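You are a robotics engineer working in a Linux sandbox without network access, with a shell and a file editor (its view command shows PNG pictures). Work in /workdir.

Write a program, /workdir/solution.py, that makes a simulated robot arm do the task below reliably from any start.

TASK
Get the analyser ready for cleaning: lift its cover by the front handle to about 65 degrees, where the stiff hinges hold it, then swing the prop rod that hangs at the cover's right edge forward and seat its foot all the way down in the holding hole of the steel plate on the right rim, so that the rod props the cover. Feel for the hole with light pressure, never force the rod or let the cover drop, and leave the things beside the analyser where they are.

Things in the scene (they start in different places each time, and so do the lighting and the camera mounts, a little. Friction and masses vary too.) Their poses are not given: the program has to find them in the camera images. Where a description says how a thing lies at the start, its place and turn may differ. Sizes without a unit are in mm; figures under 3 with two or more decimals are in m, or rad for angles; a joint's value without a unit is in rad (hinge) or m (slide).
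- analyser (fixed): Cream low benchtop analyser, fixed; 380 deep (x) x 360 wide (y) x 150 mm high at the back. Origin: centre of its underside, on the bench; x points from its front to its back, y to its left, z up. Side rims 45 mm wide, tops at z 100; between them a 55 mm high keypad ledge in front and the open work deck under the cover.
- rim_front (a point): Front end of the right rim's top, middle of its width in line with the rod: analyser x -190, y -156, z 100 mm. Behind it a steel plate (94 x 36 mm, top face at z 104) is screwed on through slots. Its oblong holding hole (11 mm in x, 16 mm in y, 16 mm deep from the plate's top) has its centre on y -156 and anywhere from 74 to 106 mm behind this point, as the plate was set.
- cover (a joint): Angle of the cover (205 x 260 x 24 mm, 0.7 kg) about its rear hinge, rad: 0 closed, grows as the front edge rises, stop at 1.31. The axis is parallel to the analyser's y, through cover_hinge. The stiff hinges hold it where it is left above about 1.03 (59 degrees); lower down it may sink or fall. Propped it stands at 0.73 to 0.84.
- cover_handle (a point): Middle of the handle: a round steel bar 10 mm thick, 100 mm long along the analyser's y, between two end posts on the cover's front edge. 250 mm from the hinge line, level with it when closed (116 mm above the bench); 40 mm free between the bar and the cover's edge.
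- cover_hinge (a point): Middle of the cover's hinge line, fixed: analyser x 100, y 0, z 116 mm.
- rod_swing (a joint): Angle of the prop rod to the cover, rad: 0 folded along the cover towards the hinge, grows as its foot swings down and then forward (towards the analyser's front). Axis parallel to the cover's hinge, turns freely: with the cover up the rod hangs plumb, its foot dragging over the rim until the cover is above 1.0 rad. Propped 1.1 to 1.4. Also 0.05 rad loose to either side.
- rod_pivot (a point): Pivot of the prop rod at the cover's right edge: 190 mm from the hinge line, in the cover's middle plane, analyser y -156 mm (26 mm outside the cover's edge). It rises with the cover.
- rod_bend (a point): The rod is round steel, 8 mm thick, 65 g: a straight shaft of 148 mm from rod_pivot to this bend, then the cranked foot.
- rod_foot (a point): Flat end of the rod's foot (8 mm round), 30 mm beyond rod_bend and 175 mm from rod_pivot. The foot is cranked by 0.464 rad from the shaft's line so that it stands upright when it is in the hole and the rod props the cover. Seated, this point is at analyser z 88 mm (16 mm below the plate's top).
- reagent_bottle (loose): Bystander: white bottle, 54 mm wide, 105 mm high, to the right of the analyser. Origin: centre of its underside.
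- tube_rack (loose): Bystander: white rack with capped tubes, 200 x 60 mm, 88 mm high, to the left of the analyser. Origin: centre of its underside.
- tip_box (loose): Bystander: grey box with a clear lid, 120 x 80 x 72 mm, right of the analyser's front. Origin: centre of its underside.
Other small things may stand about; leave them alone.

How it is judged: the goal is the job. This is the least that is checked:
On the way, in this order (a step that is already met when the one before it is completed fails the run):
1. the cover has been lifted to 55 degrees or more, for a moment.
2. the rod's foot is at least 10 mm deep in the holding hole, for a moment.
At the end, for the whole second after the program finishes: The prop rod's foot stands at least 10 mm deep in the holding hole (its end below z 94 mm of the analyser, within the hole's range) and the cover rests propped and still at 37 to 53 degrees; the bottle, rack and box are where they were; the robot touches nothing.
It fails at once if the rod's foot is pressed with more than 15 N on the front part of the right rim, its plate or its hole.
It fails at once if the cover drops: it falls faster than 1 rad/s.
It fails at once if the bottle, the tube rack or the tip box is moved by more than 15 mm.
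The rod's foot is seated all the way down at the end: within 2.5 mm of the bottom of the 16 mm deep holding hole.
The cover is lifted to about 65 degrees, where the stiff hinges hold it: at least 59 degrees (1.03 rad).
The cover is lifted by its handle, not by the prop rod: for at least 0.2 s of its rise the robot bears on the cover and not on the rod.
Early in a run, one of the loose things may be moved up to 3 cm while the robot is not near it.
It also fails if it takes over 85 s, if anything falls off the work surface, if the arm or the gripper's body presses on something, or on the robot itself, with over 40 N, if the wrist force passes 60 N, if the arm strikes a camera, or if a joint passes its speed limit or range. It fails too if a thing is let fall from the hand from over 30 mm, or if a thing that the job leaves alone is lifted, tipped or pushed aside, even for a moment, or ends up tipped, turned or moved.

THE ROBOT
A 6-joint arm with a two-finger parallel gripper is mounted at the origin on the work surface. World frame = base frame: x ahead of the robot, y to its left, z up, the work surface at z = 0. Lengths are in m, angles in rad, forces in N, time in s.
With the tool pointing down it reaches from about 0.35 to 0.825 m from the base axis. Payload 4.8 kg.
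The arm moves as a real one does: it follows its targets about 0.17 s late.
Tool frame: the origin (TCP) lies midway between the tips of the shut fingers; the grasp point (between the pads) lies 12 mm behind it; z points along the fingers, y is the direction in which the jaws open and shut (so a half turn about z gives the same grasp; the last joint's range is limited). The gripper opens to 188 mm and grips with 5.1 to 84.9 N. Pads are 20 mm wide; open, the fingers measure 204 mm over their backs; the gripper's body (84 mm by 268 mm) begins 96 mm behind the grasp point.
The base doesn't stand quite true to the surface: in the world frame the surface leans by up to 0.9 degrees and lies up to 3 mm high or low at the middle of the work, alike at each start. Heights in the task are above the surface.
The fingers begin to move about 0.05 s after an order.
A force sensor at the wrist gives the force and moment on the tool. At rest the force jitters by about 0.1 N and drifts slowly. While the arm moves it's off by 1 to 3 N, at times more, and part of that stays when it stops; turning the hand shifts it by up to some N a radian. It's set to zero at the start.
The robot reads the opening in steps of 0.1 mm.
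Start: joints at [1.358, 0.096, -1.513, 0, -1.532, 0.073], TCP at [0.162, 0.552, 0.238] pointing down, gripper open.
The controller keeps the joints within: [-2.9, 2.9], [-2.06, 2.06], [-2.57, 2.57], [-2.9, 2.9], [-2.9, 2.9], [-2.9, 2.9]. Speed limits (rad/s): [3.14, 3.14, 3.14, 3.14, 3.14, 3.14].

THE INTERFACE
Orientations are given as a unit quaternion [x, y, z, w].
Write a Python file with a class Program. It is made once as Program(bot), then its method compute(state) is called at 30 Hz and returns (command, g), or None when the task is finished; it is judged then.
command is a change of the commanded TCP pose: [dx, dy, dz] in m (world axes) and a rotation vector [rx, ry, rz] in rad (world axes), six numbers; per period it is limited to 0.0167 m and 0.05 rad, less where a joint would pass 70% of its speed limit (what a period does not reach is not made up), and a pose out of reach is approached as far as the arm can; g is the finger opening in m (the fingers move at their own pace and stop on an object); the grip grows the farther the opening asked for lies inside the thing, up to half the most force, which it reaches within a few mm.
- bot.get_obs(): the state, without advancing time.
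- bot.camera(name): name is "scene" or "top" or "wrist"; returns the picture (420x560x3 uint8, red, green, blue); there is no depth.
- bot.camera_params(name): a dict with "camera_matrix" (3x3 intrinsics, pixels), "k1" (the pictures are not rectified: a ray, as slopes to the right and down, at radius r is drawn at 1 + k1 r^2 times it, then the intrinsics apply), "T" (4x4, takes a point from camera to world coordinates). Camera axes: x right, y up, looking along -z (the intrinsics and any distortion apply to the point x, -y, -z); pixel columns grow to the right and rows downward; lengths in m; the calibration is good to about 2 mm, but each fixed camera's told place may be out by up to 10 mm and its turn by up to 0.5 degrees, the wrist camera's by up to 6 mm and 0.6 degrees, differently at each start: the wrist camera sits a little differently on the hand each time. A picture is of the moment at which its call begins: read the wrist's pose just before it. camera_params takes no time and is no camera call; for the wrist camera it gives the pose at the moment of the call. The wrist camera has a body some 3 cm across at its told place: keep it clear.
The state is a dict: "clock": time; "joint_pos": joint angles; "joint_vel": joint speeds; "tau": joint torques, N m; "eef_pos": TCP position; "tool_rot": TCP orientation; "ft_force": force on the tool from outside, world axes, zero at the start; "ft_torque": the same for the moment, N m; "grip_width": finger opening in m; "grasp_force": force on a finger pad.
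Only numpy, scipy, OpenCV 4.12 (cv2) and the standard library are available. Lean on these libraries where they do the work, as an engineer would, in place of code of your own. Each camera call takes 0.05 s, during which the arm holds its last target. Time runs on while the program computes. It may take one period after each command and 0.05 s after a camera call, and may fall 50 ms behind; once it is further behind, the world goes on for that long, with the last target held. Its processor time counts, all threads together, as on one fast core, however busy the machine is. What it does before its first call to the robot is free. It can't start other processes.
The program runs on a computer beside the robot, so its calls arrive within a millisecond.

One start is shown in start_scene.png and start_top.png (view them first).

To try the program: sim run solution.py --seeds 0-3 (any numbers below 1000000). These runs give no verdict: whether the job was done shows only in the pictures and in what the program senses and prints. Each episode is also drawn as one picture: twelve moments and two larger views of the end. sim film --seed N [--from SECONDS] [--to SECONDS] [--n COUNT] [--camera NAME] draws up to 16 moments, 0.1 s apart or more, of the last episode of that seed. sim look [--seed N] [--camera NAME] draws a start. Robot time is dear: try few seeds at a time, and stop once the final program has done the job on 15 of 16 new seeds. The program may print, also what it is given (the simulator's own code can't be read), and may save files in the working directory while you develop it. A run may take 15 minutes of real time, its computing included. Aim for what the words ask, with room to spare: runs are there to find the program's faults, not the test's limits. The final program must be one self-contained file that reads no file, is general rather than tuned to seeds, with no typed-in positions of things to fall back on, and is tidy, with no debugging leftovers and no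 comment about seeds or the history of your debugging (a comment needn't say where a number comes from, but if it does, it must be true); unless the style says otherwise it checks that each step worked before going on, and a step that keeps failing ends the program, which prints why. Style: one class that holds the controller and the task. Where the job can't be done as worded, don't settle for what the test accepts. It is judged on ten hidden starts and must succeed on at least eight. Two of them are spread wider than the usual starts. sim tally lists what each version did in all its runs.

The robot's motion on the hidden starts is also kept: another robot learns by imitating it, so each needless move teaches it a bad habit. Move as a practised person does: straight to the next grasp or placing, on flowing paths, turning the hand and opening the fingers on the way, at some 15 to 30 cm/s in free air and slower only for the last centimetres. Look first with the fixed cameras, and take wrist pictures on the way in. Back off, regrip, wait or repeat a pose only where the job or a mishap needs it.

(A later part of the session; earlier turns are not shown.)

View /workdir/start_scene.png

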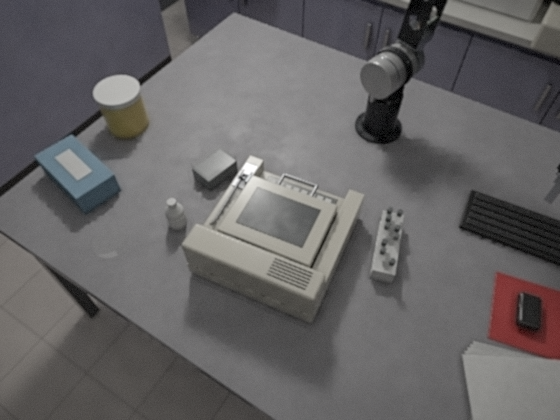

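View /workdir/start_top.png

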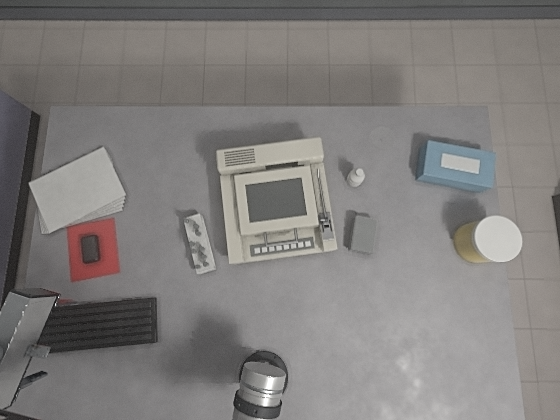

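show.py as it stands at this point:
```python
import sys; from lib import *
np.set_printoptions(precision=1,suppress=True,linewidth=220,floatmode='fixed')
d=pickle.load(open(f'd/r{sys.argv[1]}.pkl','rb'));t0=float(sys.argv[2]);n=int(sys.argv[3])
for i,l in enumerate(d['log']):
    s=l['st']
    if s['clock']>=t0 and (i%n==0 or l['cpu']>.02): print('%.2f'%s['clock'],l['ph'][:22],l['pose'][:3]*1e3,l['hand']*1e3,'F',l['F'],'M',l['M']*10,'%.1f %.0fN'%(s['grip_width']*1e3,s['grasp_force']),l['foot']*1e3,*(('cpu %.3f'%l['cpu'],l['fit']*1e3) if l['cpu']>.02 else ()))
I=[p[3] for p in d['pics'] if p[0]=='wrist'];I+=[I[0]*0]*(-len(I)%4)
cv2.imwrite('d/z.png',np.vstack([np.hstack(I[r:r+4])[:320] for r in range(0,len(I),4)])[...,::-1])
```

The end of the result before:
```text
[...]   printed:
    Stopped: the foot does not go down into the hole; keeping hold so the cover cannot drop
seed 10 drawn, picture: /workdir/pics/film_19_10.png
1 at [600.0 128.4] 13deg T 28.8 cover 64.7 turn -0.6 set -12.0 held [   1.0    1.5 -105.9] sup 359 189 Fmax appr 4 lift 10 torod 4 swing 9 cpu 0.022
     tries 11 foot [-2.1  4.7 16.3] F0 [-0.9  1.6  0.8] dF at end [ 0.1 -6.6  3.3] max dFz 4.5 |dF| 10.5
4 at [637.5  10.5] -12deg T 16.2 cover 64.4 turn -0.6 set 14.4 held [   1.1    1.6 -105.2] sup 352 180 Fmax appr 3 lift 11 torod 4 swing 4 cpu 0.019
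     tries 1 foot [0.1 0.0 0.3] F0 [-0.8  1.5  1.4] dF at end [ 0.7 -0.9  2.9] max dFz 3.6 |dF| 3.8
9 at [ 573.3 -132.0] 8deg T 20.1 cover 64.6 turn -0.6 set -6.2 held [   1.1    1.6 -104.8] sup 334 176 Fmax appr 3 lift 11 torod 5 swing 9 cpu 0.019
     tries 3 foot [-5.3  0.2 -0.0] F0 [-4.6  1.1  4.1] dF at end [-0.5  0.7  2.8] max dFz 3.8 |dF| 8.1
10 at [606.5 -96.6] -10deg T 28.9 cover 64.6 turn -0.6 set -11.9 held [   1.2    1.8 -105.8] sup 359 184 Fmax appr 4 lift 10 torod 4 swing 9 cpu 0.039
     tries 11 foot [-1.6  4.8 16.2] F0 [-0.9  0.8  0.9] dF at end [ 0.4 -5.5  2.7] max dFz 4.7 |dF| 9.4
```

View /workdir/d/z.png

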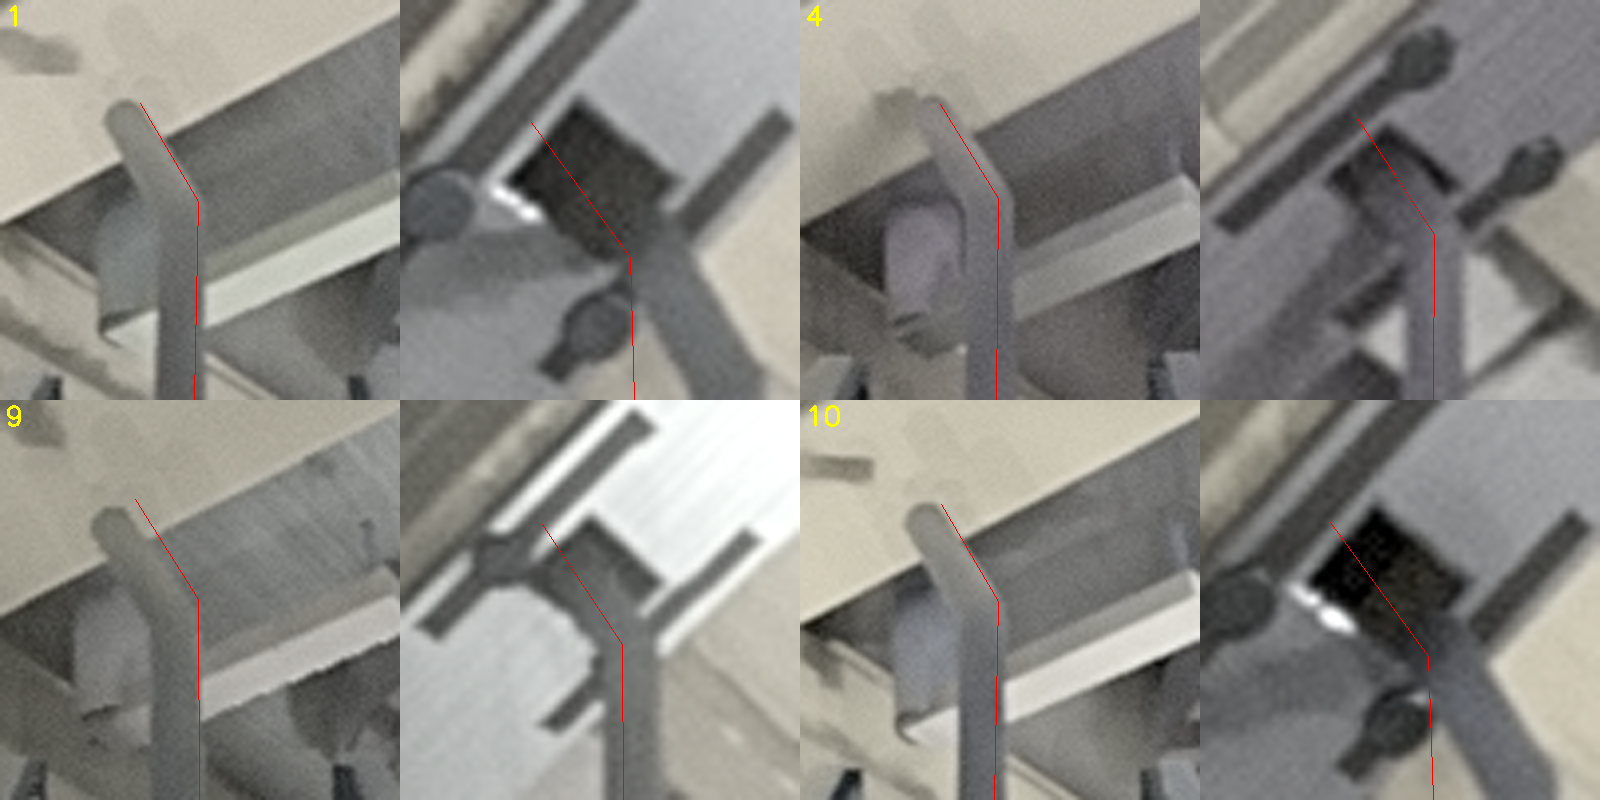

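```bash
cd /workdir; python3 show.py 1 10.6 3 | cut -c1-170 | head -62; python3 - <<'E'
import pickle,numpy as np
np.set_printoptions(precision=1,suppress=True)
for s in (1,9,10):
    d=pickle.load(open(f'd/r{s}.pkl','rb'));L=d['log'];print(s)
    for a,b in zip(L,L[1:]):
        if 'feel' in b['ph'] and 'feel' not in a['ph']: f=b['F']
        if 'feel' in a['ph'] and 'feel' not in b['ph']: print((a['foot']-[-.1+d['fit'][12],-.156,0])*1e3,f,a['F']-f)
E
```

```text
10.60 take_rod/grip/wait [  10.8 -156.0  183.1] [  11.1 -154.0  182.2] F [0.2 0.7 0.2] M [-7.8  4.5 -0.2] 7.5 31N [  19.2 -154.0  111.5]
10.70 seat_rod/move_foot/fol [  10.4 -154.0  182.2] [  11.1 -154.0  182.2] F [-0.4  0.9  0.6] M [-7.3  4.3  0.2] 7.5 33N [  18.2 -155.4  112.5]
10.80 seat_rod/move_foot/fol [   7.4 -154.0  182.3] [  10.7 -154.4  182.1] F [-0.6  2.0  3.2] M [-3.4  2.1  1.1] 7.5 33N [  17.5 -155.8  112.4]
10.90 seat_rod/move_foot/fol [   2.6 -154.0  182.3] [   7.8 -154.4  181.5] F [-1.2  2.4  2.6] M [-3.8  3.2  2.1] 7.5 33N [  13.5 -155.8  111.7]
11.00 seat_rod/move_foot/fol [  -3.7 -154.0  182.1] [   4.4 -155.1  182.0] F [-0.3  1.4 -2.6] M [-10.8   6.6   0.6] 7.5 33N [   8.4 -156.7  112.0]
11.10 seat_rod/move_foot/fol [ -11.3 -154.1  181.8] [   0.5 -154.8  182.5] F [ 0.1  1.8 -1.9] M [-9.9  5.1 -0.2] 7.5 33N [   2.0 -156.4  112.5]
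11.20 seat_rod/move_foot/fol [ -19.9 -154.1  181.2] [  -4.8 -154.7  183.2] F [ 1.5  2.0 -0.1] M [-8.4  2.8 -1.7] 7.5 33N [  -6.2 -156.1  113.2]
11.30 seat_rod/move_foot/fol [ -29.1 -154.2  180.5] [ -12.2 -154.6  182.9] F [ 0.9  2.6 -0.4] M [-7.9  2.5 -1.1] 7.5 33N [ -16.8 -156.0  113.1]
11.40 seat_rod/move_foot/fol [ -38.7 -154.3  179.6] [ -20.6 -154.6  182.5] F [ 1.5  1.4 -1.4] M [-7.6  1.7 -1.0] 7.5 33N [ -28.6 -156.0  112.9]
11.50 seat_rod/move_foot/fol [ -48.2 -154.3  178.6] [ -29.6 -154.6  181.8] F [ 0.6  1.6 -0.4] M [-7.1  1.3 -0.5] 7.5 33N [ -41.1 -156.0  112.7]
11.60 seat_rod/move_foot/fol [ -57.2 -154.4  177.4] [ -39.0 -154.6  180.9] F [-0.3  2.3 -0.2] M [-6.8  0.7 -0.5] 7.5 33N [ -53.8 -156.0  112.5]
11.70 seat_rod/move_foot/fol [ -65.4 -154.4  176.3] [ -48.4 -154.7  179.9] F [-0.0  1.9 -1.0] M [-7.0  0.3 -0.4] 7.5 33N [ -66.2 -156.1  112.2]
11.80 seat_rod/move_foot/fol [ -72.5 -154.4  175.3] [ -57.4 -154.7  178.5] F [0.7 2.1 0.2] M [-7.2 -0.2 -0.3] 7.5 33N [ -78.2 -156.2  111.6]
11.90 seat_rod/move_foot/fol [ -77.9 -154.5  174.4] [ -65.6 -154.6  177.1] F [-0.3  2.1  1.8] M [-6.5 -0.2  0.5] 7.5 33N [ -89.1 -156.1  111.2]
12.00 seat_rod/move_foot/fol [ -81.4 -154.5  173.8] [ -72.5 -154.5  175.9] F [0.0 0.6 0.5] M [-6.0 -0.5  1.3] 7.5 33N [ -98.2 -156.0  110.8]
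12.10 seat_rod/move_foot/fol [ -82.7 -154.5  173.6] [ -77.7 -154.4  175.0] F [-0.0  1.8  0.3] M [-5.7 -0.4  1.6] 7.5 33N [-105.3 -156.0  110.6]
12.20 seat_rod/feel_down [ -82.9 -154.5  173.0] [ -81.0 -154.4  174.3] F [-1.1  1.9  1.5] M [-5.5 -0.3  2.0] 7.5 33N [-109.6 -155.9  110.4]
12.30 seat_rod/feel_down [ -83.1 -154.5  172.4] [ -82.4 -154.5  174.0] F [-1.3  1.8  1.4] M [-5.6 -0.3  2.1] 7.5 33N [-111.3 -156.0  110.2]
12.40 seat_rod/feel_down [ -83.3 -154.5  171.8] [ -82.4 -154.6  174.0] F [-1.2  1.6  1.4] M [-5.4 -0.5  2.1] 7.5 33N [-111.4 -156.1  110.2]
12.50 seat_rod/feel_down [ -83.5 -154.5  171.2] [ -82.6 -154.4  173.6] F [-1.5  1.7  2.7] M [-5.3 -0.6  2.0] 7.5 33N [-111.5 -156.0  109.9]
12.60 seat_rod/feel_down [ -83.7 -154.5  170.6] [ -83.4 -154.0  171.4] F [-2.5  1.3  3.3] M [-3.7  0.3  3.9] 7.5 34N [-112.3 -155.5  107.6]
12.70 seat_rod/feel_down [ -84.0 -154.5  169.9] [ -83.9 -153.7  170.3] F [-3.0  0.9  3.8] M [-3.8  0.5  4.3] 7.5 34N [-112.6 -155.3  106.4]
12.80 seat_rod/feel_down [ -84.2 -154.5  169.3] [ -84.3 -154.1  169.9] F [-2.9  0.9  2.8] M [-4.2  0.6  4.0] 7.5 33N [-112.7 -155.8  105.9]
12.90 seat_rod/feel_down [ -84.4 -154.5  168.7] [ -84.3 -154.1  169.6] F [-1.9  1.2  2.5] M [-4.3  0.4  3.5] 7.5 33N [-112.5 -155.7  105.5]
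13.00 seat_rod/feel_down [ -84.6 -154.5  168.1] [ -84.4 -154.2  169.2] F [-2.1  0.9  2.4] M [-4.7  0.2  3.2] 7.5 33N [-112.4 -155.8  105.0]
13.10 seat_rod/feel_down [ -84.8 -154.5  167.5] [ -84.6 -154.2  168.9] F [-1.8  1.4  3.1] M [-3.7  0.2  2.8] 7.5 33N [-112.3 -155.8  104.6]
13.20 seat_rod/move_foot/fol [ -84.4 -154.2  168.8] [ -84.6 -154.2  168.8] F [-1.6  1.1  4.9] M [-1.8  0.7  2.2] 7.5 33N [-112.1 -155.7  104.4]
13.30 seat_rod/move_foot/fol [ -84.3 -154.2  169.4] [ -84.6 -154.2  168.8] F [-1.4  1.2  5.1] M [-1.8  0.9  2.2] 7.5 33N [-112.0 -155.7  104.4]
13.40 seat_rod/move_foot/fol [ -84.1 -154.2  170.5] [ -84.7 -154.2  168.9] F [-0.8  0.9  3.9] M [-3.0 -0.7  1.6] 7.5 33N [-112.2 -155.7  104.4]
13.50 seat_rod/move_foot/fol [ -83.8 -154.2  171.9] [ -85.8 -154.6  169.6] F [-3.1  2.4 -2.1] M [-10.2   3.3   4.2] 7.5 33N [-113.8 -156.0  105.4]
13.60 seat_rod/move_foot/fol [ -83.3 -154.2  173.0] [ -86.4 -154.9  170.3] F [-4.2  2.5 -4.3] M [-11.6   4.7   5.9] 7.5 33N [-115.0 -156.3  106.3]
13.70 seat_rod/move_foot/fol [ -82.4 -154.3  173.8] [ -85.5 -154.8  171.7] F [-4.2  2.5 -4.2] M [-11.1   4.7   5.9] 7.5 33N [-114.5 -156.2  108.0]
13.80 seat_rod/move_foot/fol [ -81.4 -154.4  174.0] [ -84.2 -154.7  173.0] F [-4.0  1.9 -3.7] M [-11.0   4.4   6.2] 7.5 33N [-113.4 -156.2  109.4]
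13.90 seat_rod/move_foot/fol [ -80.6 -154.5  174.0] [ -83.1 -154.7  173.8] F [-4.1  2.3 -3.5] M [-10.7   4.5   6.2] 7.5 33N [-112.3 -156.3  110.1]
14.00 seat_rod/feel_down [ -80.5 -154.5  173.7] [ -82.8 -154.8  174.1] F [-4.1  2.3 -3.4] M [-10.7   4.2   6.0] 7.5 33N [-111.9 -156.4  110.4]
14.10 seat_rod/feel_down [ -80.7 -154.5  173.1] [ -82.5 -154.9  174.0] F [-4.5  2.4 -3.3] M [-10.8   4.6   6.3] 7.5 33N [-111.5 -156.5  110.2]
14.20 seat_rod/feel_down [ -80.9 -154.5  172.5] [ -81.1 -154.9  173.8] F [-4.5  2.2 -2.1] M [-9.8  4.7  7.1] 7.5 33N [-109.8 -156.5  109.9]
14.30 seat_rod/feel_down [ -81.1 -154.5  171.9] [ -80.0 -154.8  173.4] F [-5.3  1.9 -1.1] M [-8.3  4.5  7.3] 7.5 34N [-108.3 -156.4  109.4]
14.40 seat_rod/move_foot/fol [ -79.5 -154.3  173.2] [ -79.3 -154.0  172.9] F [-4.1  1.3  1.2] M [-5.4  2.2  5.6] 7.5 34N [-107.3 -155.6  108.8]
14.50 seat_rod/move_foot/fol [ -78.9 -154.3  173.4] [ -79.3 -154.0  172.9] F [-4.5  1.2  0.0] M [-7.0  3.0  6.0] 7.5 33N [-107.2 -155.6  108.7]
14.60 seat_rod/move_foot/fol [ -78.3 -154.3  173.7] [ -79.3 -154.1  173.0] F [-4.7  1.3 -1.1] M [-8.4  3.8  6.5] 7.5 33N [-107.2 -155.7  108.7]
14.70 seat_rod/move_foot/fol [ -78.1 -154.3  174.0] [ -79.3 -154.2  173.0] F [-5.3  1.5 -2.3] M [-10.1   5.1   7.3] 7.5 33N [-107.1 -155.8  108.8]
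14.80 seat_rod/move_foot/fol [ -78.8 -154.3  174.1] [ -79.2 -154.2  173.2] F [-5.2  1.6 -2.2] M [-9.6  4.9  7.4] 7.5 33N [-107.0 -155.8  108.9]
14.90 seat_rod/move_foot/fol [ -80.7 -154.4  173.9] [ -79.2 -154.2  173.1] F [-5.2  1.6 -2.2] M [-9.7  4.9  7.2] 7.5 33N [-107.0 -155.7  108.8]
15.00 seat_rod/move_foot/fol [ -83.2 -154.5  173.6] [ -79.7 -153.9  173.4] F [-4.3  0.8 -1.4] M [-9.5  3.9  6.3] 7.5 33N [-107.7 -155.4  109.2]
15.10 seat_rod/move_foot/fol [ -84.8 -154.5  173.3] [ -81.3 -153.9  174.5] F [-3.5  0.7 -2.5] M [-11.0   3.2   4.2] 7.5 33N [-109.8 -155.2  110.5]
15.20 seat_rod/feel_down [ -85.0 -154.5  173.0] [ -82.5 -154.4  175.2] F [-0.8  1.2 -0.9] M [-7.9 -0.2  0.9] 7.5 33N [-111.6 -155.8  111.5]
15.30 seat_rod/feel_down [ -85.2 -154.5  172.4] [ -83.3 -154.4  175.2] F [-0.2  1.8 -0.1] M [-7.0 -1.2  0.5] 7.5 33N [-112.7 -155.8  111.7]
15.40 seat_rod/feel_down [ -85.4 -154.5  171.8] [ -84.0 -154.6  174.7] F [-0.1  1.9  0.2] M [-6.5 -0.9  1.0] 7.5 33N [-113.7 -156.1  111.2]
15.50 seat_rod/feel_down [ -85.6 -154.5  171.2] [ -84.1 -154.7  174.7] F [-0.2  1.8 -0.1] M [-6.8 -0.9  0.8] 7.5 33N [-113.7 -156.2  111.2]
15.60 seat_rod/feel_down [ -85.8 -154.5  170.6] [ -84.6 -154.4  173.7] F [-0.7  1.2  0.8] M [-6.3 -1.1  1.0] 7.5 33N [-114.1 -155.9  110.1]
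15.70 seat_rod/feel_down [ -86.0 -154.5  170.0] [ -85.5 -153.9  171.5] F [-2.3  0.5  1.8] M [-4.7 -0.2  2.8] 7.5 33N [-115.0 -155.4  107.9]
15.80 seat_rod/feel_down [ -86.3 -154.5  169.4] [ -86.3 -153.6  169.6] F [-3.3  0.6  2.2] M [-4.0  0.7  4.5] 7.5 34N [-115.7 -155.1  106.1]
15.90 seat_rod/move_foot/fol [ -86.7 -153.9  169.5] [ -86.6 -153.9  169.2] F [-2.9  0.9  2.3] M [-4.0  0.3  4.0] 7.5 34N [-115.8 -155.5  105.5]
16.00 seat_rod/move_foot/fol [ -86.8 -154.3  170.2] [ -86.9 -154.0  169.1] F [-2.8  0.7  2.1] M [-4.6  0.3  3.7] 7.5 33N [-116.0 -155.6  105.4]
16.10 seat_rod/move_foot/fol [ -86.7 -154.7  171.1] [ -87.0 -154.0  169.1] F [-3.1  0.8  1.9] M [-5.0  0.6  4.0] 7.5 33N [-116.1 -155.6  105.5]
16.20 seat_rod/move_foot/fol [ -86.4 -154.8  172.1] [ -87.6 -153.8  169.6] F [-3.5  1.5  0.6] M [-6.6  1.5  4.1] 7.5 33N [-117.0 -155.2  106.0]
16.30 seat_rod/move_foot/fol [ -85.8 -154.2  173.0] [ -88.6 -154.4  171.0] F [-4.2  2.2 -3.8] M [-12.1   4.5   5.7] 7.5 33N [-118.5 -155.9  107.6]
16.40 seat_rod/move_foot/fol [ -84.7 -152.7  173.4] [ -87.9 -154.8  172.3] F [-4.1  2.3 -3.9] M [-11.6   4.4   5.7] 7.5 33N [-118.0 -156.2  109.0]
16.50 seat_rod/move_foot/fol [ -83.5 -150.9  173.6] [ -86.9 -154.7  173.1] F [-4.2  1.9 -4.0] M [-11.8   4.1   5.7] 7.5 33N [-117.1 -156.2  109.9]
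16.60 seat_rod/move_foot/fol [ -82.8 -149.6  173.6] [ -86.4 -153.9  173.3] F [-3.7  1.0 -3.4] M [-11.8   3.7   4.8] 7.5 33N [-116.6 -155.4  110.1]
16.70 seat_rod/feel_down [ -82.8 -149.5  173.4] [ -85.3 -153.7  173.0] F [-5.1  0.8 -2.8] M [-11.5   4.8   6.7] 7.5 33N [-115.3 -155.2  109.7]
1
[ -0.1   0.2 104.5] [-0.9  1.6  0.8] [-0.7 -0.3  3.5]
[  4.1  -0.1 109.1] [-4.1  2.3 -3.4] [-0.7 -0.7  3.7]
[ -3.7   0.8 105.8] [-0.8  1.2 -0.9] [-2.3 -0.6  3.6]
[  0.8   4.1 108.4] [-5.1  0.8 -2.8] [ 4.5 -3.1  3.2]
[  1.1  -1.  110.3] [-2.2  1.7 -5.3] [1.  3.8 3.2]
[  3.8   4.5 104.3] [-2.2  2.7 -0.6] [ 1.8 -7.1  4.2]
[ -0.9  -0.2 110.9] [-1.4  1.6 -3.6] [0.6 1.4 3.6]
[  6.8   1.5 104.3] [-3.8  4.3 -1.5] [ 3.9 -3.2  2.9]
[ -6.5  -1.  103.8] [0.8 2.  0.1] [-2.   2.2  3.2]
[ -0.2  -3.5 108.4] [-4.   4.8 -3.5] [0.1 0.4 3.4]
[ -2.1   4.7 104.3] [-2.5  2.1  0.5] [ 1.6 -7.1  3.6]
9
[ -0.3   0.  104.4] [-4.6  1.1  4.1] [0.8 0.3 2.7]
[  2.   -0.6 108.5] [-6.3  4.3 -1.2] [ 1.4 -1.9  3.8]
[-5.3  0.2 88. ] [-4.6  2.8  2.2] [-0.4 -1.   4.6]
10
[  0.1   0.2 104.3] [-0.9  0.8  0.9] [-0.  -0.3  3.6]
[  4.2  -0.5 109. ] [-4.1  1.6 -3.7] [ 0.4 -0.4  3.4]
[ -3.1   0.3 107.5] [-1.3  0.4 -1.1] [-0.7  0.5  3.5]
[  1.    2.9 108.5] [-4.4 -0.7 -2.6] [ 3.9 -2.7  3. ]
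[  1.2  -1.2 110.2] [-3.6 -0.1 -5.3] [0.6 3.4 3.3]
[  3.8   3.7 104.2] [-3.   2.4 -1.2] [ 2.5 -6.2  3.6]
[  0.    0.5 111.1] [-1.5  0.  -3.6] [1.4 0.2 3.5]
[  7.1   1.9 108. ] [-4.7  1.4 -4.2] [ 4.4 -1.9  3.4]
[ -6.7  -1.1 103.7] [ 1.4  1.9 -0.4] [-2.5  1.6  3.5]
[ -0.9  -3.7 107.9] [-4.4  4.1 -3.5] [1.6 0.6 3.2]
[ -1.6   4.8 104.2] [-4.   1.1 -0.1] [ 3.4 -5.8  3.7]
Exception ignored on flushing sys.stdout:
BrokenPipeError: [Errno 32] Broken pipe
```

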